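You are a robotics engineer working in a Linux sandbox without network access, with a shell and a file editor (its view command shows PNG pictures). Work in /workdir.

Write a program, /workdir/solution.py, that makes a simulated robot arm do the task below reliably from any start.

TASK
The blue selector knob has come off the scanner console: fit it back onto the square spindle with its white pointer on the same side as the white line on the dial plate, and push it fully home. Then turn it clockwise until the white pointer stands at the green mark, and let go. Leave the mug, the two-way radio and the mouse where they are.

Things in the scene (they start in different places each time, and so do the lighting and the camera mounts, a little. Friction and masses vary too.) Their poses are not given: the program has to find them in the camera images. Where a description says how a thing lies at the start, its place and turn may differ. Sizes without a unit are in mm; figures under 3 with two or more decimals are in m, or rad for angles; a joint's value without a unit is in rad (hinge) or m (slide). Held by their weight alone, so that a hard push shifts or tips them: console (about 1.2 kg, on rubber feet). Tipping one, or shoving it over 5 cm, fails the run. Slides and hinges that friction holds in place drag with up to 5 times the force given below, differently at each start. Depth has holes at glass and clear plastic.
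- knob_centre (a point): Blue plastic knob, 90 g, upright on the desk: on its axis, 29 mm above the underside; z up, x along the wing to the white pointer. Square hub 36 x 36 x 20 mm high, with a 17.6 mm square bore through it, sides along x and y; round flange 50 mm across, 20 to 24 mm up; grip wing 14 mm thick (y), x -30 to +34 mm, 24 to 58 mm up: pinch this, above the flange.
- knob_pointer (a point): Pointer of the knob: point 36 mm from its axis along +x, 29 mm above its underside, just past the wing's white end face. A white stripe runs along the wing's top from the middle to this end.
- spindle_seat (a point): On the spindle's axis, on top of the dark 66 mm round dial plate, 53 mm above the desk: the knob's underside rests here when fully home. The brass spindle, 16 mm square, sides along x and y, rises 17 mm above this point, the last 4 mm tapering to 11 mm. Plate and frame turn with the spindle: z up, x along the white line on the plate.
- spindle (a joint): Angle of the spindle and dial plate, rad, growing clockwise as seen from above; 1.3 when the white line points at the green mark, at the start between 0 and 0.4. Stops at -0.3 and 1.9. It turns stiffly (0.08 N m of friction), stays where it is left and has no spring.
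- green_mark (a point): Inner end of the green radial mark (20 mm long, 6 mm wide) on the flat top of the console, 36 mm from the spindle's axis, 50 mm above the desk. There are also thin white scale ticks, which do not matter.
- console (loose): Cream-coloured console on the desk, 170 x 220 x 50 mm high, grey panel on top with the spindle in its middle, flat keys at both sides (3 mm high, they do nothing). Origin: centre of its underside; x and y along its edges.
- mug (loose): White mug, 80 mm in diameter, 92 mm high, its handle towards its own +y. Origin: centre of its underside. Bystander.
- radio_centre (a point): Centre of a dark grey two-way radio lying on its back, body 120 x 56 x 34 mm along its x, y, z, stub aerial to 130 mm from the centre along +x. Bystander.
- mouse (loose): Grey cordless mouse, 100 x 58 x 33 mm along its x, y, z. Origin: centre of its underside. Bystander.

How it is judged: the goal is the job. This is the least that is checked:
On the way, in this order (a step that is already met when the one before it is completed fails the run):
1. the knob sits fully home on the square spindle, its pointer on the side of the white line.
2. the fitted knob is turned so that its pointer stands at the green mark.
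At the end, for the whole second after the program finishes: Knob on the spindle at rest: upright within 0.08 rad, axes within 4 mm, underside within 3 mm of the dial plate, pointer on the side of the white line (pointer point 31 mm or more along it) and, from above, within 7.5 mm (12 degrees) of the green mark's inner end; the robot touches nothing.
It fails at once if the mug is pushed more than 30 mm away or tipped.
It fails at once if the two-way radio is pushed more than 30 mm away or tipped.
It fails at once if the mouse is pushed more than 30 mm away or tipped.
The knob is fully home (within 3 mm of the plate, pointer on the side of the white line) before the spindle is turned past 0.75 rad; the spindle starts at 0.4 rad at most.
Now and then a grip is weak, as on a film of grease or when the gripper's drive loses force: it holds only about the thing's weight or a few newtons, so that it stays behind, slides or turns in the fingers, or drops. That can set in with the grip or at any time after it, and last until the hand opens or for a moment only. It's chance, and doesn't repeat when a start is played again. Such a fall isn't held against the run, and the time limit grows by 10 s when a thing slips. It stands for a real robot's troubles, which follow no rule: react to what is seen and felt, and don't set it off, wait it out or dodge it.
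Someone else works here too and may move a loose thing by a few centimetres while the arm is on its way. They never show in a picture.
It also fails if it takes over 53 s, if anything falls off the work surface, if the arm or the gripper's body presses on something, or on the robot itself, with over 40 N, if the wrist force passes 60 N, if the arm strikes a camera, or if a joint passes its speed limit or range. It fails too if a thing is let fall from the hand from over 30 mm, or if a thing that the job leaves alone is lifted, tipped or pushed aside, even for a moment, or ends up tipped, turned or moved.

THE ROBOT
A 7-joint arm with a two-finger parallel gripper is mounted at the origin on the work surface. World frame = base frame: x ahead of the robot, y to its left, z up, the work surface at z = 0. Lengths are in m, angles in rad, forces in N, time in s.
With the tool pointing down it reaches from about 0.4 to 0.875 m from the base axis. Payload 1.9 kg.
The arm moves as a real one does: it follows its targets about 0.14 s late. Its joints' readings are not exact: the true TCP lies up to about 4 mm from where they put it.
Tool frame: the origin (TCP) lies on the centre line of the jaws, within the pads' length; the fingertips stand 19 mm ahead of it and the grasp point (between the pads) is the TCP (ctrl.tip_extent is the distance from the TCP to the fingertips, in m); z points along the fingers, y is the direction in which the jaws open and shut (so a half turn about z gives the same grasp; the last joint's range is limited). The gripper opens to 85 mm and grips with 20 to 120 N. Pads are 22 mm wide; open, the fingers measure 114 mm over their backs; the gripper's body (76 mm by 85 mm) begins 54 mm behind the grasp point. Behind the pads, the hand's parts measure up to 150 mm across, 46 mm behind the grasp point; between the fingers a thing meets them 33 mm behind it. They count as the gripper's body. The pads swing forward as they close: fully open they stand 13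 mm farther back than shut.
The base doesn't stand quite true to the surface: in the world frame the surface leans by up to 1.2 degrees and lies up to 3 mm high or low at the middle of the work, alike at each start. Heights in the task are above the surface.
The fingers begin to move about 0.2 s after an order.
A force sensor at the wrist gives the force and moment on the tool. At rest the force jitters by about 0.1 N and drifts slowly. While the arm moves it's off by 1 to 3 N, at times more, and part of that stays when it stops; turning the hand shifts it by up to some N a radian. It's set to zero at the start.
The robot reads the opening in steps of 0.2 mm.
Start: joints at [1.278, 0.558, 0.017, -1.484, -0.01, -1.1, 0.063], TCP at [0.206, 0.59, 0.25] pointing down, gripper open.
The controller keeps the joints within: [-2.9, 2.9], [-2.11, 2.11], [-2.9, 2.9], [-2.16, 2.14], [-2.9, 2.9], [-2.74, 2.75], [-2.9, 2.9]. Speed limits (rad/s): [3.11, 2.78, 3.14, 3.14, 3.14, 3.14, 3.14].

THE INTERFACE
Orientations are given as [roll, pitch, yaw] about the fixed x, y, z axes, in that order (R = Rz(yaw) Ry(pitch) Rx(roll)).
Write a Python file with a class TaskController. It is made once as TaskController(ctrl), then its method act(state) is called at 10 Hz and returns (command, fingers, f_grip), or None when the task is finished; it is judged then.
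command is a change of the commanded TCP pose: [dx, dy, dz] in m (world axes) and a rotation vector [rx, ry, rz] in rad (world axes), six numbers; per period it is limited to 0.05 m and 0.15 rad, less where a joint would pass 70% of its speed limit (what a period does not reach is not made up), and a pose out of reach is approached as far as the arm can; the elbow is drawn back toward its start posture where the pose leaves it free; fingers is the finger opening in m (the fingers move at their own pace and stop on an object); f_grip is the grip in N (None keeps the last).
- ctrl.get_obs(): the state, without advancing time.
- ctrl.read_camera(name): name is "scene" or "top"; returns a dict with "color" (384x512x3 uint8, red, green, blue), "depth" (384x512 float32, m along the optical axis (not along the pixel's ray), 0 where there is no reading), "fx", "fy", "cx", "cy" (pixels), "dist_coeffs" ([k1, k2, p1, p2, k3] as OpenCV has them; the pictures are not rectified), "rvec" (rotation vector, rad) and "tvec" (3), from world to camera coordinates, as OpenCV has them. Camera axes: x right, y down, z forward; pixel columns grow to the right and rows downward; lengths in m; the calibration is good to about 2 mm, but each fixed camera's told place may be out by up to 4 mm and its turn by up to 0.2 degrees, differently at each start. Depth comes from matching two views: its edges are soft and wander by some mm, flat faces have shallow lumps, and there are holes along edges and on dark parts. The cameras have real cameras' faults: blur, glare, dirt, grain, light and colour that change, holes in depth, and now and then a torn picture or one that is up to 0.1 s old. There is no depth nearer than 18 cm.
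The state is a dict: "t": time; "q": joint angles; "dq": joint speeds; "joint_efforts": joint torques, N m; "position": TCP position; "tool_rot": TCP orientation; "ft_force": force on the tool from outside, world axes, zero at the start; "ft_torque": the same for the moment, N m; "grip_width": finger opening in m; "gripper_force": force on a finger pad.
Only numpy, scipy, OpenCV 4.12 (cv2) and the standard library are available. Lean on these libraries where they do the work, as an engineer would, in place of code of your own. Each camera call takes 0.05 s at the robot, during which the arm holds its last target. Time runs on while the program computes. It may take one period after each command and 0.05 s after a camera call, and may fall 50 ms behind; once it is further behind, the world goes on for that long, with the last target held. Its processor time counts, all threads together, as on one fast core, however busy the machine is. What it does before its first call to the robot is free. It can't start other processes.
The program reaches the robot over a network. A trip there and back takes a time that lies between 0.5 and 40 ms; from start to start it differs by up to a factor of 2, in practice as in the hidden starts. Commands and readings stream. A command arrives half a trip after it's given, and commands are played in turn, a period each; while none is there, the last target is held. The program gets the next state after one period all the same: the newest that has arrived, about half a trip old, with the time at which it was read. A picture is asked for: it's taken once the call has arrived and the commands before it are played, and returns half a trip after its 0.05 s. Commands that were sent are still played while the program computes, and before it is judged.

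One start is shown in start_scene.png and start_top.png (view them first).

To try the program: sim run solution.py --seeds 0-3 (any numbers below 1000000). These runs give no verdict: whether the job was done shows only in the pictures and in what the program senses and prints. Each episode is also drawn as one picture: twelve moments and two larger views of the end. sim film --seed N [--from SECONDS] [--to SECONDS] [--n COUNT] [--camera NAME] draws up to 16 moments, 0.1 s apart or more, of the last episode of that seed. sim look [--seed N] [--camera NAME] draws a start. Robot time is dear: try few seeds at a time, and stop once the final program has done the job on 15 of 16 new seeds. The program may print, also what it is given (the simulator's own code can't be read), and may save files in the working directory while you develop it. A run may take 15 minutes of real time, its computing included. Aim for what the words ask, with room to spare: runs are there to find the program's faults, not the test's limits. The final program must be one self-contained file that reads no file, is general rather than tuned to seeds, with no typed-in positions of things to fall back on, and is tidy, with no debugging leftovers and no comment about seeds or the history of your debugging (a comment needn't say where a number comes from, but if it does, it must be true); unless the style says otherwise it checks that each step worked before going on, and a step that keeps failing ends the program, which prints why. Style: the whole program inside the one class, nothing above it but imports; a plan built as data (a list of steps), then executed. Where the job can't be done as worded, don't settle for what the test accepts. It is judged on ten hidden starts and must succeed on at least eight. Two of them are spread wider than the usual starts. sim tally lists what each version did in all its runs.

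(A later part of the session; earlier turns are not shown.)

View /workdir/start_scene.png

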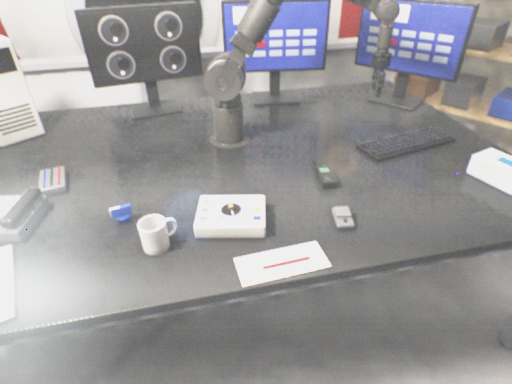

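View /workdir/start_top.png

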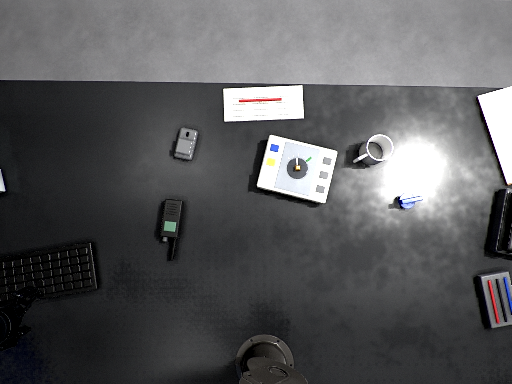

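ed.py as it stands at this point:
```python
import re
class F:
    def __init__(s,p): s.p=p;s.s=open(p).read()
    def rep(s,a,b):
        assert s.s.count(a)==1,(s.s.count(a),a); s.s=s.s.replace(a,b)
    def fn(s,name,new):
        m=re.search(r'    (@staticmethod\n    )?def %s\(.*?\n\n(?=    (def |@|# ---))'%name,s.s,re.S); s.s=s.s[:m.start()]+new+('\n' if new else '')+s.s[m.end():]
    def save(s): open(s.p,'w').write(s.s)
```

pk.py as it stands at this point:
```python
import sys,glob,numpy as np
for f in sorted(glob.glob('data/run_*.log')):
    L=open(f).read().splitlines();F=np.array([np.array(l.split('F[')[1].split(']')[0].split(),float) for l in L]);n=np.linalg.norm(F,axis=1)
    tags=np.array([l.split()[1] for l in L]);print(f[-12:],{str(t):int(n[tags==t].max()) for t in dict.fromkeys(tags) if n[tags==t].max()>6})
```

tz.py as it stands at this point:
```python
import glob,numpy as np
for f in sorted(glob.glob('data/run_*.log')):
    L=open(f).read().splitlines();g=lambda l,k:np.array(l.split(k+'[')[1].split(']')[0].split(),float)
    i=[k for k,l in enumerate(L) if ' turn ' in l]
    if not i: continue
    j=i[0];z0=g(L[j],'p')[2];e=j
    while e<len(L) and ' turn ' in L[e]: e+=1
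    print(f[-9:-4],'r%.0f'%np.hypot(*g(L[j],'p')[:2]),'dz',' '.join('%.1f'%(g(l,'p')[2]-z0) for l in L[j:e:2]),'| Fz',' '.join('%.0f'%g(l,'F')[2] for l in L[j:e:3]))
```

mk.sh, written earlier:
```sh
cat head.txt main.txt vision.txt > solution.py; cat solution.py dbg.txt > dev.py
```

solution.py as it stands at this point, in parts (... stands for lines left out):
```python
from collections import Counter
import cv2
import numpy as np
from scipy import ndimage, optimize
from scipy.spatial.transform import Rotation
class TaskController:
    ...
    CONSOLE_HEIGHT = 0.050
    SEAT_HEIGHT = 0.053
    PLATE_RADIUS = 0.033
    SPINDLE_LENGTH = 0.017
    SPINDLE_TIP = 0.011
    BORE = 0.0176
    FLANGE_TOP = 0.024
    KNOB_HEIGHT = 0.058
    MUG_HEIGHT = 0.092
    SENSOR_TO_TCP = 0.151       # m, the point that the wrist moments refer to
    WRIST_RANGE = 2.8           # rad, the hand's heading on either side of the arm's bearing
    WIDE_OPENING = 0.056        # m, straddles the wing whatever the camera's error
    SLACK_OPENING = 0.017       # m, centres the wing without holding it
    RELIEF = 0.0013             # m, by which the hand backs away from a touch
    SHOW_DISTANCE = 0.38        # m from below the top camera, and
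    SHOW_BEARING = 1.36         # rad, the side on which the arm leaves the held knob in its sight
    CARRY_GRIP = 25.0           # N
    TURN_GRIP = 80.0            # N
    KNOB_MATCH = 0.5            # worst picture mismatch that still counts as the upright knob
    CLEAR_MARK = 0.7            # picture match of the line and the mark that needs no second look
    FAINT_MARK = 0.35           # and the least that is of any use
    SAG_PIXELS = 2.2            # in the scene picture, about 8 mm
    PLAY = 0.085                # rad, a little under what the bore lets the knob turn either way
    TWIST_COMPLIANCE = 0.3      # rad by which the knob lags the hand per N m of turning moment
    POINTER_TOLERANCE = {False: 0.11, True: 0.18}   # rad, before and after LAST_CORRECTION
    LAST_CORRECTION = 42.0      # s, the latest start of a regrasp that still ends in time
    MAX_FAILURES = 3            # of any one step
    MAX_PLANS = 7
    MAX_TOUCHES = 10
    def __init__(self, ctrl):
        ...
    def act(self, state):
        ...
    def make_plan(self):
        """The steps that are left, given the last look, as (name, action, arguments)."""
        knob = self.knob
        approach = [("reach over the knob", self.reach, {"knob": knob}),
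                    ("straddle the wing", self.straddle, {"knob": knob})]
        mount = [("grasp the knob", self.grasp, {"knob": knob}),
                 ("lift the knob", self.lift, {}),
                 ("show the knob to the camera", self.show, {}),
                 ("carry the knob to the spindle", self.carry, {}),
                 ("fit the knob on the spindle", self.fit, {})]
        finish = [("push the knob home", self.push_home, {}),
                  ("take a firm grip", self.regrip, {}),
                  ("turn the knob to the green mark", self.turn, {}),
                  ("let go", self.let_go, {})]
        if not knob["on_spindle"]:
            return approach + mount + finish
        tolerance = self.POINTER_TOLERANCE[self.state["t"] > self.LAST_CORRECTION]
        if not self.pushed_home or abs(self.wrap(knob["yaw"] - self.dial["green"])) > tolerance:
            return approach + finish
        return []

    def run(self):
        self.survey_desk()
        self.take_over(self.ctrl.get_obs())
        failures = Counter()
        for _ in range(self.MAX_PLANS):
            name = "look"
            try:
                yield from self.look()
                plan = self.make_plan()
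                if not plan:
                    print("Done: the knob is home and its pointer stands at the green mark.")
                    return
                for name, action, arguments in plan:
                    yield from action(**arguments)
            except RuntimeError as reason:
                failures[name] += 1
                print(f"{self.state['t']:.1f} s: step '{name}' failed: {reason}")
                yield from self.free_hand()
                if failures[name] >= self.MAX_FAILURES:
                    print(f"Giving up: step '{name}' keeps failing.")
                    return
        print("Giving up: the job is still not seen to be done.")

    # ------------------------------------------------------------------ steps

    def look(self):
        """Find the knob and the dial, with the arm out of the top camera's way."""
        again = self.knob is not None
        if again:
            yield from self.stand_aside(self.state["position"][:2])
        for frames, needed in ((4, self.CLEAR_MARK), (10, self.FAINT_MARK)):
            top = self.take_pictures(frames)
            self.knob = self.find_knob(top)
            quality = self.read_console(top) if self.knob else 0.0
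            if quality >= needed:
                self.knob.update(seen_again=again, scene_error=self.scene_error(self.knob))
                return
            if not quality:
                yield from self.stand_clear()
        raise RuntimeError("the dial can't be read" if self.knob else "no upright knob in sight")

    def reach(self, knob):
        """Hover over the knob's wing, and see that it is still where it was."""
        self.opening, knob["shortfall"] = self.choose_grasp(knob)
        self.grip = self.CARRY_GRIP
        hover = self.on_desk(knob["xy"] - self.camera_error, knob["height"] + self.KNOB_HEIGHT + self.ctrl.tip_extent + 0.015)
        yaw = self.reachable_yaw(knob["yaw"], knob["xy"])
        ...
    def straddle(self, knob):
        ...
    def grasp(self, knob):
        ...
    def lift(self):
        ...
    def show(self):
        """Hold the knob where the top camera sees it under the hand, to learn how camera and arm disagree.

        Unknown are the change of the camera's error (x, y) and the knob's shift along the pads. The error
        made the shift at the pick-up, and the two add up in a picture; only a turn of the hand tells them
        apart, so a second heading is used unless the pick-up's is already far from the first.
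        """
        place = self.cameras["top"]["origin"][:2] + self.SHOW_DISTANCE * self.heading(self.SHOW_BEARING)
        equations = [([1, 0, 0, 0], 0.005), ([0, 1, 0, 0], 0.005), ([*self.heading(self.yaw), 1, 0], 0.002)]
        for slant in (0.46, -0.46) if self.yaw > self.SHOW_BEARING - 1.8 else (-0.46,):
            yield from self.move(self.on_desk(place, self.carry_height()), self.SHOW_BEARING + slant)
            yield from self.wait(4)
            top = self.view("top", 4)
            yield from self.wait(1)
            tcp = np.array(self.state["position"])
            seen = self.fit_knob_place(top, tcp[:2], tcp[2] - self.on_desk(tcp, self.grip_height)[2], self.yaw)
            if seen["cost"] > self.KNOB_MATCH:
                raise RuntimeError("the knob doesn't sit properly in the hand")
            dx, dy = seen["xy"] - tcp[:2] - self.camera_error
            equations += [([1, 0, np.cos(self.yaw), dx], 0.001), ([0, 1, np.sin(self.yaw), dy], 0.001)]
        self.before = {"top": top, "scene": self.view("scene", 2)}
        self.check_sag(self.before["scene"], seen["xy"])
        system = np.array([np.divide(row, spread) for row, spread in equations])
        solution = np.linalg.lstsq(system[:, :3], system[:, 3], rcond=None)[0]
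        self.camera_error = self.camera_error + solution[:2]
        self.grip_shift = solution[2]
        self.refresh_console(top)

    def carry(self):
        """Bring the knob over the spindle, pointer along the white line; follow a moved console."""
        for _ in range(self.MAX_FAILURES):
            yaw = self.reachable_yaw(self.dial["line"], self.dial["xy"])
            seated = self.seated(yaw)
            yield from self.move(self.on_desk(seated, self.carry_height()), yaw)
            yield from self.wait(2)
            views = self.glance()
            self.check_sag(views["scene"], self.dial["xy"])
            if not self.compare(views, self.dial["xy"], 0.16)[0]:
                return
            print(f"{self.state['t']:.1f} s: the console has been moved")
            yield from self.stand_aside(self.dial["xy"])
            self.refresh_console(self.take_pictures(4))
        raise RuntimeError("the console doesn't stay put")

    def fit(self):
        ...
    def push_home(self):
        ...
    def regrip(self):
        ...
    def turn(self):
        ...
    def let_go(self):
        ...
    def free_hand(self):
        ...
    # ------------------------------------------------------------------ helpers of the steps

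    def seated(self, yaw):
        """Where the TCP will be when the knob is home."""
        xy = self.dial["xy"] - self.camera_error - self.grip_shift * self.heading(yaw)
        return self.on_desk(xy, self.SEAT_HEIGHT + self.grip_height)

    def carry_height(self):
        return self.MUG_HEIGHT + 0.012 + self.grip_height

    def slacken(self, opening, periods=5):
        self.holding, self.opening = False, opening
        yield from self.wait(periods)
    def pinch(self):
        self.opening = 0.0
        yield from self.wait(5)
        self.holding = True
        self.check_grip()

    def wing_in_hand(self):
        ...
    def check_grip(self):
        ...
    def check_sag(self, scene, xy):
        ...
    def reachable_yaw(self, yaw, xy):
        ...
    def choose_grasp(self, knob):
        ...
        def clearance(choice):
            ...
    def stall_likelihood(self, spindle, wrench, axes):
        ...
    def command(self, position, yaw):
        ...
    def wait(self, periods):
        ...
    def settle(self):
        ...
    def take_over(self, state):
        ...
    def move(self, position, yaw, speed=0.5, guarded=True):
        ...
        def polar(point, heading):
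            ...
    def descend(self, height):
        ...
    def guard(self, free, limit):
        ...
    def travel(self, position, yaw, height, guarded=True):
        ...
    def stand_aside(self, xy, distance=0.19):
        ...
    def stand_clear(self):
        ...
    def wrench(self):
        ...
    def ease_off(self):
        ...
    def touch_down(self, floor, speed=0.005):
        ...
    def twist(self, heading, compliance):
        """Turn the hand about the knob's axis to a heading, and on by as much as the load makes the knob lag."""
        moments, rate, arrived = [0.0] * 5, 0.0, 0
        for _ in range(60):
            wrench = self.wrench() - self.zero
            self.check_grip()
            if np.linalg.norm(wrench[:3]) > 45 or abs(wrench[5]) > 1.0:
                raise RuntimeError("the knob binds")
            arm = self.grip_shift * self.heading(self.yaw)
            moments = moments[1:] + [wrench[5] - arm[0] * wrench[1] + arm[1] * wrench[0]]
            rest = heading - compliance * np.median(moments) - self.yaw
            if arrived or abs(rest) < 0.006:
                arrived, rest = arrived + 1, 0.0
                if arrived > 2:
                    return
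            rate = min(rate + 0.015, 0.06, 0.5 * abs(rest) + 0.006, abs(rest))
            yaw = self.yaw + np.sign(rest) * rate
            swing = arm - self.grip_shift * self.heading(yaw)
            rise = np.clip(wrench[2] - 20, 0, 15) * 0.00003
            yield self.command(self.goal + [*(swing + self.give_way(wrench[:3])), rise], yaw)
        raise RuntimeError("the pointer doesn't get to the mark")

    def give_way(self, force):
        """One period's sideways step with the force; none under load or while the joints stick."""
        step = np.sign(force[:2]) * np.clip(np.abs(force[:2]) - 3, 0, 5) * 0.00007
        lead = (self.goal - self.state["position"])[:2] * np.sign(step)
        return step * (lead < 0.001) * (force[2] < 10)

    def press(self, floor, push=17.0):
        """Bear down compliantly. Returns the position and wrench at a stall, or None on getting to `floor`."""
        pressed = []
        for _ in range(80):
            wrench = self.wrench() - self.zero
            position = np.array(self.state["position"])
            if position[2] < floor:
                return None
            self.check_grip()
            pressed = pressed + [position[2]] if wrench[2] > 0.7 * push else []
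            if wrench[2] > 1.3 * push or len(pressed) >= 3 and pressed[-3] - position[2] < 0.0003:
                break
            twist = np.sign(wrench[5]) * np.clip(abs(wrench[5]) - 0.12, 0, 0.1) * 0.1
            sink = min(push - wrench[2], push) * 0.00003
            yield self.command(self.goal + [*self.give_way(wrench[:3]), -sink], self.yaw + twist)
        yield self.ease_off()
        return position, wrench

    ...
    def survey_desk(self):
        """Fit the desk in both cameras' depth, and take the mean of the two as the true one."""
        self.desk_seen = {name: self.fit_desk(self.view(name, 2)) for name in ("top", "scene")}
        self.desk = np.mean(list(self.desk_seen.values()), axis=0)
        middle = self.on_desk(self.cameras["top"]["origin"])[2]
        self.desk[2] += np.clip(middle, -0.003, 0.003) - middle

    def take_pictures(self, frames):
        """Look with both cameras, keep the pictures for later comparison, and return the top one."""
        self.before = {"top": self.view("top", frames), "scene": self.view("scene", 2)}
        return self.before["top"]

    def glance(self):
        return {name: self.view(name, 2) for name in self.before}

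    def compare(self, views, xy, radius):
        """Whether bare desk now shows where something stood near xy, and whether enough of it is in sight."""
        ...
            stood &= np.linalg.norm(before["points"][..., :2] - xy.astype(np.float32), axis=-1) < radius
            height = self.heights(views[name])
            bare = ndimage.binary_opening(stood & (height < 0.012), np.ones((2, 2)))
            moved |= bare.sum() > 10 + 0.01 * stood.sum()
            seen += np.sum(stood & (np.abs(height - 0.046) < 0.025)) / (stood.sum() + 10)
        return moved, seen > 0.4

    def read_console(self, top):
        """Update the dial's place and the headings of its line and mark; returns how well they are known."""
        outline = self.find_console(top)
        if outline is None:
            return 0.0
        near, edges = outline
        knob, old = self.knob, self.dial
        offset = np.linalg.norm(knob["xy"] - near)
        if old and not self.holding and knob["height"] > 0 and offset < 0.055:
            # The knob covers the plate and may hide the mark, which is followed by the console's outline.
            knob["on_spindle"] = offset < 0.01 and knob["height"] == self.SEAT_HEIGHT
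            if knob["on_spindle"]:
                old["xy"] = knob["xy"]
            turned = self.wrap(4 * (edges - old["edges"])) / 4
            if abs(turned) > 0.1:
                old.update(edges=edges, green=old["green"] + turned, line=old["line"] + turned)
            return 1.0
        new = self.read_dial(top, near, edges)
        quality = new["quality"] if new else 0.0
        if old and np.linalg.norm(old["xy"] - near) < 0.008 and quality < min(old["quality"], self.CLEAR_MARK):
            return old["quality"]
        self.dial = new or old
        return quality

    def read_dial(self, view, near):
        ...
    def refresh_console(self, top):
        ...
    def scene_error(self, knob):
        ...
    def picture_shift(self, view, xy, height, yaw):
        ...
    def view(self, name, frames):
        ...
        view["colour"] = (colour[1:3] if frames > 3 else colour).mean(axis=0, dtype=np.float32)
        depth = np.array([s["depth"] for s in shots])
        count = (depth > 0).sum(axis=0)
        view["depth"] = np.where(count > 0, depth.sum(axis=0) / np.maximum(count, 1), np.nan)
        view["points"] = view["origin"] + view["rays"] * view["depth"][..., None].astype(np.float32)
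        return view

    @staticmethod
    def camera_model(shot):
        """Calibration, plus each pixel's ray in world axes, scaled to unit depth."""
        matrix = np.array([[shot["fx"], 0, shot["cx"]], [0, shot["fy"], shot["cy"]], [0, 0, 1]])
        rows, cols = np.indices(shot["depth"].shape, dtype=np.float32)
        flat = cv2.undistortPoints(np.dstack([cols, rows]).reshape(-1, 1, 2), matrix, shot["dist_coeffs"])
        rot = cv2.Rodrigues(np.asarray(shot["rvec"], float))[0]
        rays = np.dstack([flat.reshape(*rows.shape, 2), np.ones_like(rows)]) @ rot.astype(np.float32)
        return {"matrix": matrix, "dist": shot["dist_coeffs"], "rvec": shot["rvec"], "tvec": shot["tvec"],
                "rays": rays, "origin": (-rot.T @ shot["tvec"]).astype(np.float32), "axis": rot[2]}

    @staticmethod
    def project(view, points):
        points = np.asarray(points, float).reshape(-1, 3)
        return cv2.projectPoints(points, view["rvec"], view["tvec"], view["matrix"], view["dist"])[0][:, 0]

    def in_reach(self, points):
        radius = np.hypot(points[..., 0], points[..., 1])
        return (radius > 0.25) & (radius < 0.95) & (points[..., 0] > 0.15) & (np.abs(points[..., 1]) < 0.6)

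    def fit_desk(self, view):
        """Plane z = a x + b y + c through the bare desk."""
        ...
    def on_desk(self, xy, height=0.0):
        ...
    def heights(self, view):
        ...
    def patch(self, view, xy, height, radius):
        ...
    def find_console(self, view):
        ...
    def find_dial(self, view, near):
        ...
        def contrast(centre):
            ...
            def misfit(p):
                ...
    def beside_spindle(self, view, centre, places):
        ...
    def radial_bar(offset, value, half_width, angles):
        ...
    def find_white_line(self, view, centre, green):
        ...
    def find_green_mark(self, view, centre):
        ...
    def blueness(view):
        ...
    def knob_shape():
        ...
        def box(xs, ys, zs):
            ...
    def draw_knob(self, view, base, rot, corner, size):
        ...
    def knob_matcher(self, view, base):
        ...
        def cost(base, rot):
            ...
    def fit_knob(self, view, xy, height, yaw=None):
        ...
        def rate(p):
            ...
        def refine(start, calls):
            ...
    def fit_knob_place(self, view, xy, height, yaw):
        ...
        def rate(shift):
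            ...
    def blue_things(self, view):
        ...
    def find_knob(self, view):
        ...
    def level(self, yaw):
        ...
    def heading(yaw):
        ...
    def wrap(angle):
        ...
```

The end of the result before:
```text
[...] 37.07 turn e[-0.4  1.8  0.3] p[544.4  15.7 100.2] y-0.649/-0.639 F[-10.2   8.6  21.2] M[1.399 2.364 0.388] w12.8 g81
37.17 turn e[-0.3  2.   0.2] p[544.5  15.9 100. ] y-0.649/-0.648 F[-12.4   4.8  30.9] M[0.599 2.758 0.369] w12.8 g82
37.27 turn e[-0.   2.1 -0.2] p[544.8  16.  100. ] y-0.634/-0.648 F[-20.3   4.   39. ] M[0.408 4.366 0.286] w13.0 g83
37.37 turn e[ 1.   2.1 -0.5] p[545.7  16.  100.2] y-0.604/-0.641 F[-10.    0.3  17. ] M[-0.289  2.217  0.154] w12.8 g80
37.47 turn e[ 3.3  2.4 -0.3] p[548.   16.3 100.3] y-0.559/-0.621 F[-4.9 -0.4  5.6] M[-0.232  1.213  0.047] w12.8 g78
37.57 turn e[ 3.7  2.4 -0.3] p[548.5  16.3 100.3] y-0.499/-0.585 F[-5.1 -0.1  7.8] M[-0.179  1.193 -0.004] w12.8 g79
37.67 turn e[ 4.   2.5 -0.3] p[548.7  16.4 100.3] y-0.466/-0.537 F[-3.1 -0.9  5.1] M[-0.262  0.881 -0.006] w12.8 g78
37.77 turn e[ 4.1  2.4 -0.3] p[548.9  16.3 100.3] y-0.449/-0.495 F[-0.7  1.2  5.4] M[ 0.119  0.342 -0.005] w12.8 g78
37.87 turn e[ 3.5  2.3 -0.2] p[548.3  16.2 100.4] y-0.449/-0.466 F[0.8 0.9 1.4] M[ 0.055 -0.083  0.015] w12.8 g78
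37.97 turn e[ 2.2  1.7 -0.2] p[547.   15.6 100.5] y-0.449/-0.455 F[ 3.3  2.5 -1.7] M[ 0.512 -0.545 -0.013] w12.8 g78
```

```bash
cd /workdir; for f in old/run_17992230*.log; do python3 - $f <<'E'
import sys,numpy as np
L=open(sys.argv[1]).read().splitlines();i=[k for k,l in enumerate(L) if ' grasp ' in l]
if i:
    F=[np.linalg.norm(np.array(L[k].split('F[')[1].split(']')[0].split(),float)) for k in i]
    print(sys.argv[1],max(F))
    if max(F)>22: print('\n'.join(L[i[-1]-10:i[-1]+4]))
E
done
```

```text
old/run_1799223027414_16475.log 41.70419643153432
8.06 grasp e[ 0.8 -0.2  2.6] p[ 511.7 -349.4   50.4] y-0.065/-0.065 F[-0.1 -0.4  0.5] M[-0.002  0.024  0.007] w17.0 g0
8.16 grasp e[ 0.9 -0.2  2.8] p[ 511.8 -349.4   50.1] y-0.065/-0.065 F[-0.2 -0.5  0.7] M[-0.013  0.015  0.014] w17.0 g0
8.26 grasp e[ 0.6 -0.1  2.2] p[ 511.5 -349.3   48.9] y-0.065/-0.065 F[ 0.2 -0.4  0.1] M[0.005 0.004 0.008] w17.0 g0
8.36 grasp e[0.3 0.1 1.4] p[ 511.2 -349.1   47.7] y-0.065/-0.065 F[ 0.4 -0.2  0. ] M[0.007 0.001 0.01 ] w17.0 g0
8.46 grasp e[0.2 0.1 1.2] p[ 511.1 -349.1   46.9] y-0.065/-0.065 F[-0.9  1.8 10.1] M[ 0.414  0.23  -0.003] w17.0 g5
8.56 grasp e[ 0.1 -0.1 -1.3] p[ 511.2 -349.2   46.9] y-0.065/-0.065 F[-2.8  3.2 15.9] M[0.696 0.581 0.002] w17.0 g8
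8.66 grasp e[ 0.1 -0.1 -1.4] p[ 511.3 -349.2   46.9] y-0.065/-0.065 F[-3.6  4.1 18.6] M[0.878 0.78  0.003] w17.0 g9
8.76 grasp e[ 0.2 -0.2 -1.4] p[ 511.3 -349.3   46.9] y-0.065/-0.065 F[-3.6  3.7 20.5] M[ 0.833  0.713 -0.012] w17.0 g10
8.86 grasp e[ 0.3 -0.5 -1.3] p[ 511.5 -349.6   47. ] y-0.065/-0.064 F[ 0.   2.6 27. ] M[ 0.653 -0.011  0.027] w13.8 g41
8.96 grasp e[ 0.4 -0.5 -1.3] p[ 511.5 -349.6   47. ] y-0.065/-0.064 F[-3.8  5.2 34.7] M[1.093 0.727 0.028] w13.8 g43
9.06 grasp e[ 0.4 -0.5 -1.3] p[ 511.5 -349.6   46.9] y-0.065/-0.064 F[-6.8  7.8 40.4] M[1.611 1.277 0.037] w13.8 g44
9.16 lift e[ 0.4 -0.5 -4.7] p[ 511.5 -349.6   47. ] y-0.065/-0.064 F[-5.8  6.3 34.4] M[1.301 1.089 0.031] w13.8 g43
9.26 lift e[  0.7  -0.5 -11.4] p[ 511.8 -349.6   47.2] y-0.065/-0.065 F[-0.1  0.3 -1.6] M[0.03  0.03  0.009] w13.6 g33
9.36 lift e[ -0.3   0.8 -18.5] p[ 510.8 -348.3   50.3] y-0.065/-0.065 F[-0.5 -0.2 -0.9] M[0.011 0.019 0.01 ] w13.6 g33
old/run_1799223027545_16472.log 10.25377979088687
old/run_1799223027556_16474.log 12.63051859584554
old/run_1799223027570_16477.log 14.956603892595405
old/run_1799223060250_20556.log 11.489560478973946
```

```bash
cd /workdir; cat > e2.py <<'E'
from ed import F
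m=F('main.txt')
m.fn('look','''    def look(self):
        """Find the knob and the dial, with the arm out of the top camera's way."""
        again = self.knob is not None
        if again:
            yield from self.stand_aside(self.state["position"][:2])
        for frames, needed in ((4, self.CLEAR_MARK), (10, self.FAINT_MARK)):
            self.take_pictures(frames)
            self.knob = self.read_knob()
            quality = self.read_console() if self.knob else 0.0
            if quality >= needed:
                self.knob.update(seen_again=again, scene_error=self.scene_error(self.knob))
                return
            if not quality:
                yield from self.stand_clear()
        raise RuntimeError("the dial can't be read" if self.knob else "no upright knob in sight")

''')
m.rep('''            seen = self.fit_knob_place(top, tcp[:2], tcp[2] - self.on_desk(tcp, self.grip_height)[2], self.yaw)
            if seen["cost"] > self.KNOB_MATCH:
                raise RuntimeError("the knob doesn't sit properly in the hand")
            dx, dy = seen["xy"] - tcp[:2] - self.camera_error
            equations += [([1, 0, np.cos(self.yaw), dx], 0.001), ([0, 1, np.sin(self.yaw), dy], 0.001)]
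        self.before = {"top": top, "scene": self.view("scene", 2)}
        self.check_sag(self.before["scene"], seen["xy"])
''','''            height = tcp[2] - self.on_desk(tcp, self.grip_height)[2]
            seen = self.fit_knob_place(top, tcp[:2], height, self.yaw)
            if seen["cost"] < self.KNOB_MATCH:
                dx, dy = seen["xy"] - tcp[:2] - self.camera_error
                equations += [([1, 0, np.cos(self.yaw), dx], 0.001), ([0, 1, np.sin(self.yaw), dy], 0.001)]
            elif self.picture_shift(self.view("scene", 2), tcp[:2], height, self.yaw) is None:
                raise RuntimeError("the knob doesn't sit properly in the hand")
        self.before = {"top": top, "scene": self.view("scene", 2)}
        if seen["cost"] < self.KNOB_MATCH:
            self.check_sag(self.before["scene"], seen["xy"])
''')
m.rep("        self.refresh_console(top)\n","        self.refresh_console()\n")
m.rep("            self.refresh_console(self.take_pictures(4))\n","            self.take_pictures(4)\n            self.refresh_console()\n")
m.fn('take_pictures','''    def take_pictures(self, frames):
        """Look with both cameras, and keep the pictures to read and to compare with later ones."""
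        self.before = {"top": self.view("top", frames), "scene": self.view("scene", max(frames // 2, 2))}

''')
m.rep('''    def read_console(self, top):
        """Update the dial's place and the headings of its line and mark; returns how well they are known."""
        outline = self.find_console(top)
''','''    def read_knob(self):
        """The upright knob, or None. In glare the scene camera finds it, and the top one's depth places it."""
        top = self.before["top"]
        knob = self.find_knob(top)
        if knob and knob["cost"] < self.CLEAR_KNOB:
            return knob
        other = self.find_knob(self.before["scene"])
        if not other or other["cost"] > self.CLEAR_KNOB:
            return knob
        wing = np.abs(self.heights(top) - other["height"] - 0.052) < 0.018
        wing &= np.linalg.norm(top["points"][..., :2] - other["xy"], axis=-1) < 0.048
        if wing.sum() < 20:
            return knob
        return dict(other, xy=top["points"][wing][:, :2].mean(axis=0) - 0.002 * self.heading(other["yaw"]))

    def read_console(self):
        """Update the dial's place and the headings of its line and mark; returns how well they are known."""
        outline = self.find_console(self.before["top"])
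''')
m.rep('''        new = self.read_dial(top, near, edges)
        quality = new["quality"] if new else 0.0
        if old and np.linalg.norm(old["xy"] - near) < 0.008 and quality < min(old["quality"], self.CLEAR_MARK):
            return old["quality"]
        self.dial = new or old
        return quality
''','''        new = self.read_dial(self.before["top"], near)
        if new["quality"] < 0.5:
            # Glare, most likely: the headings come from the scene camera, the place from the outline.
            new = max(new, dict(self.read_dial(self.before["scene"], near), xy=near), key=lambda dial: dial["quality"])
        quality = new["quality"]
        if old and np.linalg.norm(old["xy"] - near) < 0.008 and quality < min(old["quality"], self.CLEAR_MARK):
            return old["quality"]
        if quality >= self.FAINT_MARK:
            self.dial = dict(new, edges=edges)
        return quality
''')
m.fn('refresh_console','''    def refresh_console(self):
        if self.read_console() < self.FAINT_MARK:
            self.take_pictures(10)
            if self.read_console() < self.FAINT_MARK:
                raise RuntimeError("the dial can't be read")

''')
m.rep('''    CLEAR_MARK = 0.7 ''','''    CLEAR_KNOB = 0.22           # and the worst that needs no second opinion
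    CLEAR_MARK = 0.7 ''')
m.rep('''            rise = np.clip(wrench[2] - 20, 0, 15) * 0.00003
            yield self.command(self.goal + [*(swing + self.give_way(wrench[:3])), rise], yaw)
''','''            rise = min(self.give_up(wrench[2]), ceiling - self.goal[2])
            yield self.command(self.goal + [*(swing + self.give_way(wrench[:3])), rise], yaw)
'''.replace('give_up','give_upwards'))
m.rep('''        moments, rate, arrived = [0.0] * 5, 0.0, 0
''','''        moments, rate, arrived = [0.0] * 5, 0.0, 0
        ceiling = self.state["position"][2] + self.RELIEF
''')
m.rep('''    def press(self, floor''','''    @staticmethod
    def give_upwards(force):
        """One period's step in height that keeps the hand bearing down lightly, and from pulling up."""
        return np.interp(force, [-5, 0, 8, 30], [-0.00015, 0, 0, 0.0006])

    def press(self, floor''')
m.rep('''        self.opening = 0.0
        yield from self.wait(5)
''','''        self.opening = 0.0
        for _ in range(5):
            yield self.command(self.goal + [0, 0, self.give_upwards(self.wrench()[2] - self.zero[2])], self.yaw)
''')
m.save()
E
python3 e2.py; sed -i "s/ top %.0f | dial/ | dial/; s/,s.knob\['top'\]\*1e3//; s/def view(s,name,frames=3)/def view(s,name,frames)/" dbg.txt; sh mk.sh; sim run dev.py --seeds 116,112,110,11 | grep -vE 'drawn|inhand|printed|reach open|grasp gh'; python3 pk.py; python3 tz.py
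```

```text
seed 116: ran (43.4 s, 0.17 s of it while the program computed)
  peaks (forces smoothed over 0.04 s; joint_speed as a share of its limit): {'wrist_N': 31.02, 'joint_speed': 0.34}
    data/run_1799223296819_29664
    0.0 look knob [ 444.2 -210.1] yaw 55.9 cost 0.09 | dial [628.6  49.4] line 403.6 green 336.9
    10.1 s: step 'lift the knob' failed: the wing isn't held (opening 0 mm)
    12.1 look knob [ 440.4 -207.4] yaw 55.4 cost 0.09 | dial [626.7  49.5] line 401.3 green 338.3
    23.7 show e [-1.  8.] g -4.1
    25.3 carry px [-0.5, -0.5, -0.7, -0.5]
       miss 28.7 at [ 0.3 -0.3 16.6] F [-2.3  3.8] 19.3
    34.3 push_home off [0.5 5.  0.3] dyaw -0.0
    39.3 turn Mz 0.02 hand-green -0.3
    41.6 look ERR 0.7 knob [630.1  49.9] yaw -21.1 cost 0.09 | dial [630.1  49.9] line 400.4 green 338.3
    Done: the knob is home and its pointer stands at the green mark.
seed 112: ran (32.46 s, 0.06 s of it while the program computed)
  peaks (forces smoothed over 0.04 s; joint_speed as a share of its limit): {'wrist_N': 32.89, 'joint_speed': 0.33}
    data/run_1799223296820_29662
    0.0 look knob [ 510.9 -349.2] yaw -3.7 cost 0.11 | dial [600.9  61.1] line 378.8 green 306.6
    14.9 show e [2.6 3.6] g -3.2
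    16.5 carry px [0.8, 1.4, 1.1]
    23.2 push_home off [ 0.3  0.1 -0.1] dyaw 0.0
    28.4 turn Mz 0.01 hand-green -0.3
    30.7 look ERR 0.8 knob [603.7  62.3] yaw -52.5 cost 0.10 | dial [603.7  62.3] line 378.8 green 306.6
    Done: the knob is home and its pointer stands at the green mark.
seed 110: ran (33.15 s, 0.05 s of it while the program computed)
  peaks (forces smoothed over 0.04 s; joint_speed as a share of its limit): {'wrist_N': 29.12, 'joint_speed': 0.41}
    data/run_1799223296809_29663
    0.0 look knob [595.4 337.1] yaw 118.6 cost 0.11 | dial [575.  -65.8] line 390.8 green 322.7
    11.4 show e [-6.2  2.6] g -6.5
    13.3 carry px [2.5, 3.1, 2.3]
       miss 18.0 at [-0.4  1.7 12.1] F [-3.3  8.4] 17.9
    23.7 push_home off [-1.   4.2 -0.7] dyaw 0.0
    29.0 turn Mz -0.04 hand-green -0.1
    31.3 look ERR 1.9 knob [577.1 -66.8] yaw -35.4 cost 0.09 | dial [577.1 -66.8] line 390.8 green 322.7
    Done: the knob is home and its pointer stands at the green mark.
seed 11: ran (36.53 s, 0.18 s of it while the program computed)
  peaks (forces smoothed over 0.04 s; joint_speed as a share of its limit): {'wrist_N': 28.18, 'joint_speed': 0.46}
    data/run_1799223296851_29666
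    0.0 look knob [473.5 356.2] yaw -167.0 cost 0.09 | dial [466.9  -7.9] line 377.9 green 306.2
    15.0 show e [-4.3  0.4] g -4.0
    16.8 carry px [0.2, 1.0, 2.3]
       miss 18.8 at [ 0.5 -0.2 22.1] F [-1.2  2.8] 22.8
    27.0 push_home off [-3.9  1.2 -1. ] dyaw 0.0
    32.4 turn Mz -0.03 hand-green -0.2
    34.7 look ERR -1.0 knob [470.6  -5.5] yaw -54.8 cost 0.13 | dial [470.6  -5.5] line 377.9 green 306.2
    Done: the knob is home and its pointer stands at the green mark.
4 run
09_29663.log {'grasp': 10, 'fit': 21, 'push_home': 18, 'regrip': 18, 'turn': 31}
19_29664.log {'grasp': 27, 'lift': 10, 'fit': 22, 'push_home': 18, 'regrip': 18, 'turn': 34}
20_29662.log {'grasp': 34, 'lift': 10, 'push_home': 17, 'regrip': 18, 'turn': 27, 'let_go': 9}
51_29666.log {'grasp': 10, 'fit': 28, 'push_home': 22, 'regrip': 22, 'turn': 20}
29663 r587 dz 0.0 0.0 0.0 0.0 0.1 0.2 0.2 0.2 0.2 0.2 0.3 0.3 0.3 0.3 0.0 0.3 0.3 0.5 | Fz 10 18 14 9 6 4 6 5 6 8 4 2
29664 r630 dz 0.0 0.0 0.0 0.1 0.1 0.2 0.2 0.2 0.2 0.2 0.2 0.2 0.2 0.0 0.3 0.3 0.7 | Fz 9 17 10 8 8 8 8 9 9 15 2
29662 r604 dz 0.0 0.0 -0.1 -0.1 0.0 0.1 0.1 0.1 0.1 0.1 0.1 0.1 0.1 0.1 -0.1 0.1 0.1 0.1 | Fz 9 16 14 10 -0 2 4 5 6 8 6 6
29666 r471 dz 0.0 0.2 0.2 0.2 0.2 0.3 0.3 0.3 0.3 0.3 0.3 0.3 0.4 0.3 0.4 0.3 0.4 1.1 1.7 | Fz 20 1 6 6 8 8 8 8 8 9 14 -0 -2
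```

```bash
cd /workdir; grep -E ' (grasp|lift) ' data/*29662.log | tail -24 | head -14;  grep -E ' (turn) ' data/*29664.log | tail -18; sim film --seed 116 --from 7 --to 43 --n 12
```

```text
7.77 grasp e[0.5 0.  1.9] p[ 511.4 -349.2   51.1] y-0.065/-0.065 F[ 0.1 -0.1  0.3] M[0.006 0.01  0.007] w17.0 g0
7.87 grasp e[ 0.6 -0.   2.1] p[ 511.5 -349.3   50.9] y-0.065/-0.065 F[ 0.1 -0.3  0.4] M[0.002 0.022 0.008] w17.0 g0
7.97 grasp e[ 0.7 -0.1  2.4] p[ 511.6 -349.3   50.6] y-0.065/-0.065 F[-0.  -0.3  0.4] M[-0.005  0.024  0.01 ] w17.0 g0
8.07 grasp e[ 0.8 -0.2  2.6] p[ 511.7 -349.4   50.4] y-0.065/-0.065 F[-0.2 -0.4  0.4] M[-0.001  0.026  0.008] w17.0 g0
8.17 grasp e[ 0.9 -0.2  2.8] p[ 511.8 -349.4   50.1] y-0.065/-0.065 F[-0.2 -0.4  0.2] M[0.003 0.013 0.012] w17.0 g0
8.27 grasp e[ 0.6 -0.1  2.2] p[ 511.5 -349.3   48.9] y-0.065/-0.065 F[-0.  -0.3  0.2] M[0.006 0.013 0.008] w17.0 g0
8.37 grasp e[0.3 0.1 1.4] p[ 511.2 -349.1   47.7] y-0.065/-0.065 F[ 0.3 -0.2 -0.3] M[0.008 0.002 0.01 ] w17.0 g0
8.47 grasp e[0.2 0.1 1.2] p[ 511.1 -349.1   46.9] y-0.065/-0.065 F[-0.9  1.7 10.1] M[0.418 0.233 0.003] w17.0 g5
8.57 grasp e[ 0.1 -0.1 -1.3] p[ 511.2 -349.2   46.9] y-0.065/-0.065 F[-2.6  3.  15.7] M[ 0.702  0.568 -0.002] w17.0 g8
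8.67 grasp e[ 0.1 -0.1 -1.6] p[ 511.3 -349.2   46.9] y-0.065/-0.065 F[-3.7  4.  18.6] M[ 0.87   0.795 -0.009] w17.0 g9
8.77 grasp e[ 0.2 -0.2 -1.9] p[ 511.3 -349.3   46.9] y-0.065/-0.065 F[-3.4  3.8 20.5] M[ 0.84   0.707 -0.004] w17.0 g10
8.87 grasp e[ 0.3 -0.5 -2.1] p[ 511.5 -349.6   47. ] y-0.065/-0.064 F[ 0.3  2.8 26.8] M[ 0.659 -0.024  0.025] w13.8 g41
8.97 grasp e[ 0.4 -0.5 -2.6] p[ 511.5 -349.6   47. ] y-0.065/-0.064 F[-3.5  5.  34.3] M[1.08  0.715 0.023] w13.8 g43
9.07 grasp e[ 0.4 -0.5 -3.2] p[ 511.5 -349.6   47. ] y-0.065/-0.064 F[-3.5  3.3 20.7] M[0.725 0.69  0.037] w13.8 g40
37.64 turn e[ 1.2 -0.7 -0.4] p[629.3  46.  100.3] y-0.165/-0.064 F[-6.3  6.   8.5] M[1.27  1.366 0.2  ] w12.8 g78
37.74 turn e[ 1.3 -0.8 -0.4] p[629.3  46.  100.3] y-0.225/-0.124 F[-5.9  5.   9.1] M[1.244 1.346 0.201] w12.8 g78
37.84 turn e[ 1.3 -0.8 -0.4] p[629.3  45.9 100.3] y-0.285/-0.184 F[-6.2  5.6  8.9] M[1.238 1.32  0.198] w12.8 g78
37.94 turn e[ 1.4 -0.8 -0.4] p[629.3  45.8 100.3] y-0.345/-0.244 F[-5.7  5.8  8.3] M[1.232 1.278 0.203] w12.8 g78
38.04 turn e[ 1.4 -0.9 -0.4] p[629.2  45.7 100.3] y-0.405/-0.304 F[-5.9  6.5  7.7] M[1.203 1.229 0.202] w12.8 g78
38.14 turn e[ 1.5 -1.  -0.4] p[629.2  45.6 100.3] y-0.465/-0.364 F[-6.1  6.6  8.5] M[1.187 1.187 0.197] w12.8 g78
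38.24 turn e[ 1.5 -1.  -0.4] p[629.2  45.6 100.3] y-0.503/-0.422 F[-5.1  5.8  8.7] M[1.223 1.165 0.203] w12.8 g78
38.34 turn e[ 1.5 -1.2 -0.5] p[629.1  45.5 100.3] y-0.522/-0.468 F[-5.7  5.5  9.7] M[1.273 1.162 0.197] w12.8 g79
38.44 turn e[ 1.5 -1.2 -0.5] p[629.1  45.5 100.3] y-0.529/-0.498 F[-5.5  5.4  9.2] M[1.152 1.185 0.203] w12.8 g78
38.54 turn e[ 1.5 -1.2 -0.5] p[629.1  45.5 100.3] y-0.529/-0.516 F[-5.9  4.6  9.3] M[1.085 1.221 0.199] w12.8 g78
38.64 turn e[ 1.6 -1.  -0.6] p[629.1  45.7 100.3] y-0.529/-0.526 F[-6.8 -0.6 13.6] M[-0.123  1.367  0.191] w12.8 g79
38.74 turn e[ 1.8 -1.  -0.9] p[629.4  45.6 100.1] y-0.514/-0.526 F[-13.9   1.3  31.6] M[0.268 2.861 0.101] w12.8 g82
38.84 turn e[ 2.2 -1.  -1.3] p[629.9  45.8 100.2] y-0.484/-0.519 F[-13.7  -1.3  15.4] M[-0.237  2.784  0.052] w12.8 g80
38.94 turn e[ 3.3 -0.7 -1.2] p[631.1  46.2 100.4] y-0.439/-0.498 F[-5.3 -1.8  2.5] M[-0.38   1.082  0.02 ] w12.8 g78
39.04 turn e[ 3.6 -0.8 -1.2] p[631.4  46.3 100.3] y-0.403/-0.463 F[-5.2 -1.9  4.3] M[-0.367  1.103  0.011] w12.8 g78
39.14 turn e[ 3.8 -0.7 -1.2] p[631.6  46.5 100.4] y-0.385/-0.428 F[-4.5 -2.8  1.8] M[-0.463  0.855  0.018] w12.8 g78
39.24 turn e[ 3.6 -0.5 -1.2] p[631.5  46.7 100.4] y-0.385/-0.402 F[-0.7 -3.1  0.4] M[-0.556  0.148  0.021] w12.8 g78
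39.34 turn e[ 2.5 -0.1 -0.8] p[630.3  47.1 100.8] y-0.385/-0.391 F[-0.9 -2.  -1.1] M[-0.351 -0.016  0.018] w12.8 g78
picture: /workdir/pics/part_2_116.png
```

View /workdir/pics/part_2_116.png

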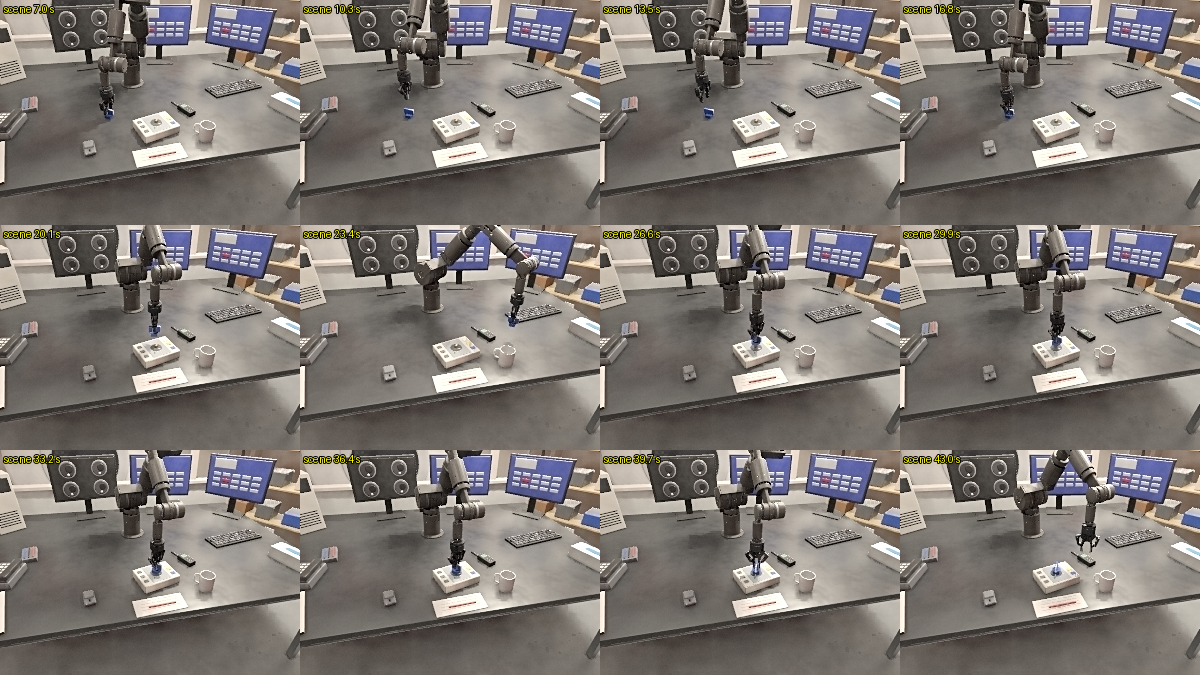

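```bash
cd /workdir; python3 -m pyflakes solution.py 2>&1 | head; awk 'length>120{print FILENAME": "FNR": "length": "$0}' solution.py; wc -l solution.py; python3 - <<'E'
import re
s=open('solution.py').read()
for n in set(re.findall(r'def (\w+)',s))|set(re.findall(r'^    ([A-Z_]+) =',s,re.M))|set(re.findall(r'self\.(\w+)',s)):
    if len(re.findall(r'\b'+n+r'\b',s))<2: print('unused',n)
E
sed -n 20,48p solution.py; grep -n "#" solution.py | sed -n 22,60p
```

```text
solution.py: 146: 126:         hover = self.on_desk(knob["xy"] - self.camera_error, knob["height"] + self.KNOB_HEIGHT + self.ctrl.tip_extent + 0.015)
solution.py: 376: 126:             outline = opening / 2 + np.interp(above_tips, [-0.005, 0, 0.032, 0.045, 0.07], [-0.1, 0.015, 0.015, 0.033, 0.042])
942 solution.py
unused act
unused __init__
    PLATE_RADIUS = 0.033
    SPINDLE_LENGTH = 0.017
    SPINDLE_TIP = 0.011
    BORE = 0.0176
    FLANGE_TOP = 0.024
    KNOB_HEIGHT = 0.058
    MUG_HEIGHT = 0.092

    SENSOR_TO_TCP = 0.151       # m, the point that the wrist moments refer to
    WRIST_RANGE = 2.8           # rad, the hand's heading on either side of the arm's bearing
    WIDE_OPENING = 0.056        # m, straddles the wing whatever the camera's error
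    SLACK_OPENING = 0.017       # m, centres the wing without holding it
    RELIEF = 0.0013             # m, by which the hand backs away from a touch
    SHOW_DISTANCE = 0.38        # m from below the top camera, and
    SHOW_BEARING = 1.36         # rad, the side on which the arm leaves the held knob in its sight
    CARRY_GRIP = 25.0           # N
    TURN_GRIP = 80.0            # N
    KNOB_MATCH = 0.5            # worst picture mismatch that still counts as the upright knob
    CLEAR_KNOB = 0.22           # and the worst that needs no second opinion
    CLEAR_MARK = 0.7            # picture match of the line and the mark that needs no second look
    FAINT_MARK = 0.35           # and the least that is of any use
    SAG_PIXELS = 2.2            # in the scene picture, about 8 mm
    PLAY = 0.085                # rad, a little under what the bore lets the knob turn either way
    TWIST_COMPLIANCE = 0.3      # rad by which the knob lags the hand per N m of turning moment
    POINTER_TOLERANCE = {False: 0.11, True: 0.18}   # rad, before and after LAST_CORRECTION
    LAST_CORRECTION = 42.0      # s, the latest start of a regrasp that still ends in time
    MAX_FAILURES = 3            # of any one step
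    MAX_PLANS = 7
    MAX_TOUCHES = 10
57:        self.before = {}            # each camera's picture at the last look
62:        self.picked_at = None       # TCP position and heading where the knob was picked up
63:        self.grip_height = None     # of the TCP above the knob's underside
64:        self.flange_height = self.FLANGE_TOP + ctrl.tip_extent     # the same, with the fingertips on the flange
65:        self.grip_shift = 0.0       # of the knob's axis from the TCP, along the wing
66:        self.camera_error = np.zeros(2)     # where the top camera sees a point, less where the arm finds it
67:        self.zero = np.zeros(6)     # the wrist sensor's reading when touching nothing
77:    # ------------------------------------------------------------------ plan and execution
123:    # ------------------------------------------------------------------ steps
265:            # Jammed, or slid down in the fingers: slacken them and let their tips push on the flange.
321:    # ------------------------------------------------------------------ helpers of the steps
388:            # On the taper, which shoves the knob towards the spindle's axis.
392:        # On the flat tip: the moments tell where under the hub it presses.
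403:    # ------------------------------------------------------------------ motion
564:    # ------------------------------------------------------------------ reading the scene
617:            # The knob covers the plate and may hide the mark, which is followed by the console's outline.
627:            # Glare, most likely: the headings come from the scene camera, the place from the outline.
665:    # ------------------------------------------------------------------ cameras
735:    # ------------------------------------------------------------------ the console
813:    # ------------------------------------------------------------------ the knob
```

```bash
cd /workdir; cat > e3.py <<'E'
from ed import F
m=F('main.txt')
m.rep('''        hover = self.on_desk(knob["xy"] - self.camera_error, knob["height"] + self.KNOB_HEIGHT + self.ctrl.tip_extent + 0.015)
''','''        wing_top = knob["height"] + self.KNOB_HEIGHT
        hover = self.on_desk(knob["xy"] - self.camera_error, wing_top + self.ctrl.tip_extent + 0.015)
''')
m.rep('''            outline = opening / 2 + np.interp(above_tips, [-0.005, 0, 0.032, 0.045, 0.07], [-0.1, 0.015, 0.015, 0.033, 0.042])
            return min(np.min(across[beside] - outline, initial=1.0), 0.012)
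''','''            bulge = np.interp(above_tips, [-0.005, 0, 0.032, 0.045, 0.07], [-0.1, 0.015, 0.015, 0.033, 0.042])
            return np.min(across[beside] - opening / 2 - bulge, initial=0.012)
''')
m.rep('''        if not self.pushed_home or abs(self.wrap(knob["yaw"] - self.dial["green"])) > tolerance:
''','''        if not self.pushed_home or self.pointer_error() > tolerance:
''')
m.rep('''                    print("Done: the knob is home and its pointer stands at the green mark.")
''','''                    print(f"Done: the knob is home, its pointer {np.degrees(self.pointer_error()):.1f} degrees "
                          "from the green mark.")
''')
m.rep('''    def carry_height(self):''','''    def pointer_error(self):
        return abs(self.wrap(self.knob["yaw"] - self.dial["green"]))

    def carry_height(self):''')
m.save()
E
python3 e3.py; sh mk.sh; mv data/run_* old; md5sum solution.py; sim run solution.py --seeds 200-203
```

```text
5c424734a338f2f3e72b1781579dd8ee  solution.py
seed 200: ran (31.63 s, 0.07 s of it while the program computed)
  peaks (forces smoothed over 0.04 s; joint_speed as a share of its limit): {'wrist_N': 20.31, 'joint_speed': 0.44}
  printed:
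    Done: the knob is home, its pointer 0.1 degrees from the green mark.
seed 201: ran (32.42 s, 0.06 s of it while the program computed)
  peaks (forces smoothed over 0.04 s; joint_speed as a share of its limit): {'wrist_N': 28.18, 'joint_speed': 0.34}
  printed:
    Done: the knob is home, its pointer 0.1 degrees from the green mark.
seed 202: ran (30.34 s, 0.07 s of it while the program computed)
  peaks (forces smoothed over 0.04 s; joint_speed as a share of its limit): {'wrist_N': 30.9, 'joint_speed': 0.34}
  printed:
    Done: the knob is home, its pointer 0.1 degrees from the green mark.
seed 203: ran (37.57 s, 0.12 s of it while the program computed)
  peaks (forces smoothed over 0.04 s; joint_speed as a share of its limit): {'wrist_N': 30.82, 'joint_speed': 0.46}; upsets: ['knob was moved 23 mm at 2.1 s']
  printed:
    3.1 s: step 'reach over the knob' failed: the knob or a neighbour has been moved
    Done: the knob is home, its pointer 0.3 degrees from the green mark.
seed 200 drawn, picture: /workdir/pics/film_73_200.png
seed 201 drawn, picture: /workdir/pics/film_73_201.png
seed 202 drawn, picture: /workdir/pics/film_73_202.png
seed 203 drawn, picture: /workdir/pics/film_73_203.png
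4 run
```

View /workdir/pics/film_73_203.png

```bash
cd /workdir; sim run solution.py --seeds 204-209 | grep -v printed
```

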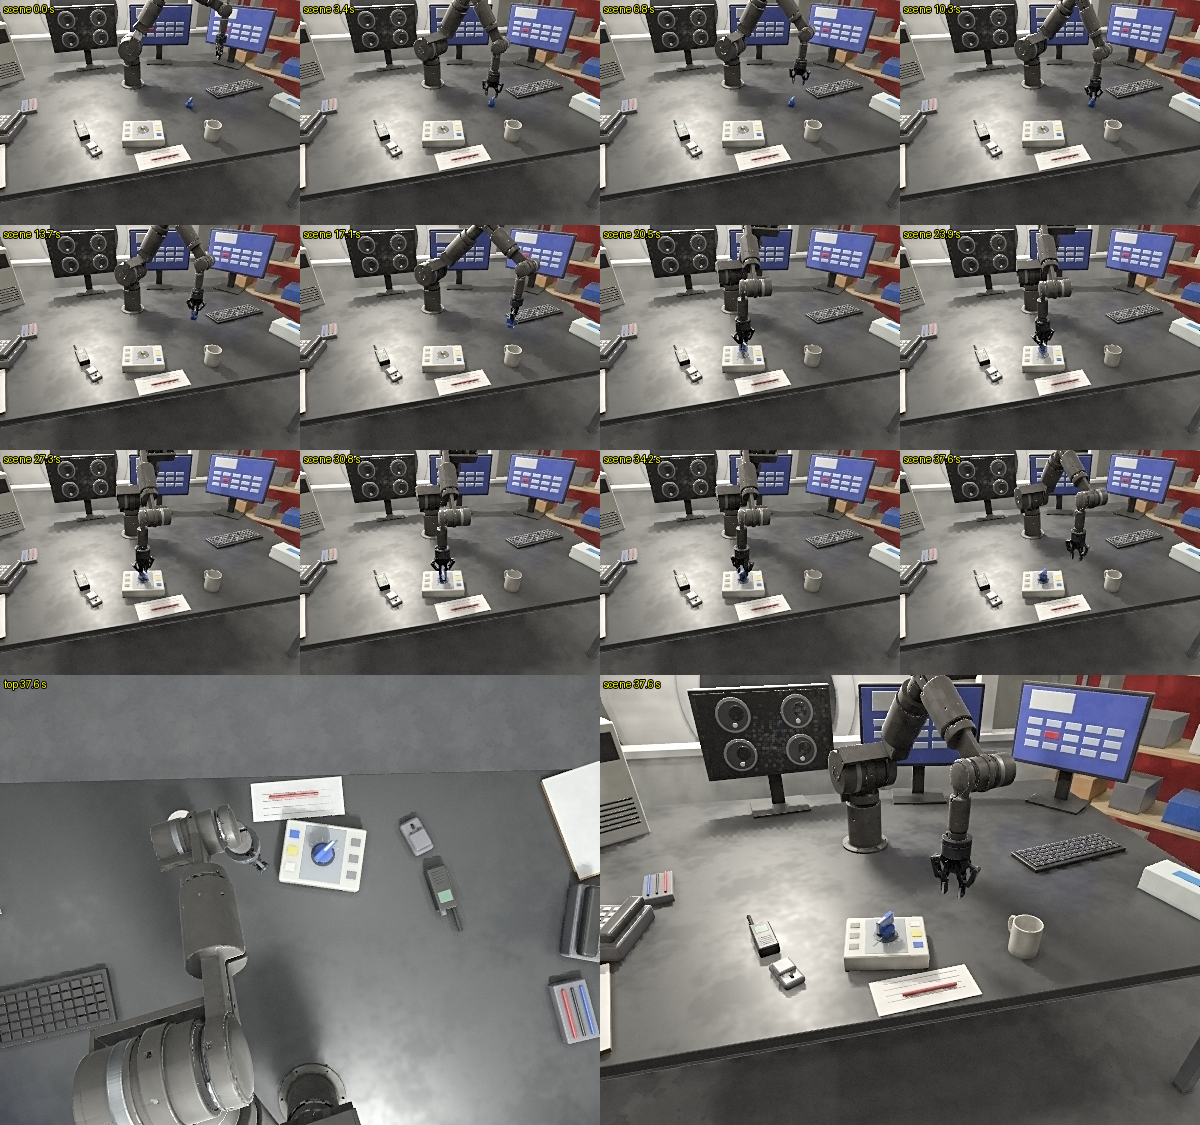

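```text
seed 204: ran (32.51 s, 0.13 s of it while the program computed)
  peaks (forces smoothed over 0.04 s; joint_speed as a share of its limit): {'wrist_N': 33.79, 'joint_speed': 0.35}
    Done: the knob is home, its pointer 3.9 degrees from the green mark.
seed 205: ran (40.53 s, 0.05 s of it while the program computed)
  peaks (forces smoothed over 0.04 s; joint_speed as a share of its limit): {'wrist_N': 29.15, 'joint_speed': 0.34}; upsets: ['knob was moved 21 mm at 3.4 s']
    4.4 s: step 'reach over the knob' failed: the knob or a neighbour has been moved
    Done: the knob is home, its pointer 0.6 degrees from the green mark.
seed 206: ran (37.34 s, 0.11 s of it while the program computed)
  peaks (forces smoothed over 0.04 s; joint_speed as a share of its limit): {'wrist_N': 29.16, 'joint_speed': 0.34}; upsets: ['knob was moved 22 mm at 3.4 s']
    4.4 s: step 'reach over the knob' failed: the knob or a neighbour has been moved
    Done: the knob is home, its pointer 1.9 degrees from the green mark.
seed 207: ran (35.4 s, 0.1 s of it while the program computed)
  peaks (forces smoothed over 0.04 s; joint_speed as a share of its limit): {'wrist_N': 25.37, 'joint_speed': 0.33}; upsets: ['knob was moved 16 mm at 2.6 s']
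    4.3 s: step 'reach over the knob' failed: the knob or a neighbour has been moved
    Done: the knob is home, its pointer 2.3 degrees from the green mark.
seed 208: ran (48.11 s, 0.06 s of it while the program computed)
  peaks (forces smoothed over 0.04 s; joint_speed as a share of its limit): {'wrist_N': 28.45, 'joint_speed': 0.34}
    11.9 s: step 'show the knob to the camera' failed: the knob has slid down in the fingers
    Done: the knob is home, its pointer 0.6 degrees from the green mark.
seed 209: ran (33.61 s, 0.06 s of it while the program computed)
  peaks (forces smoothed over 0.04 s; joint_speed as a share of its limit): {'wrist_N': 28.03, 'joint_speed': 0.34}
    Done: the knob is home, its pointer 0.6 degrees from the green mark.
seed 204 drawn, picture: /workdir/pics/film_79_204.png
seed 205 drawn, picture: /workdir/pics/film_79_205.png
seed 206 drawn, picture: /workdir/pics/film_79_206.png
seed 207 drawn, picture: /workdir/pics/film_79_207.png
seed 208 drawn, picture: /workdir/pics/film_79_208.png
seed 209 drawn, picture: /workdir/pics/film_79_209.png
6 run
```

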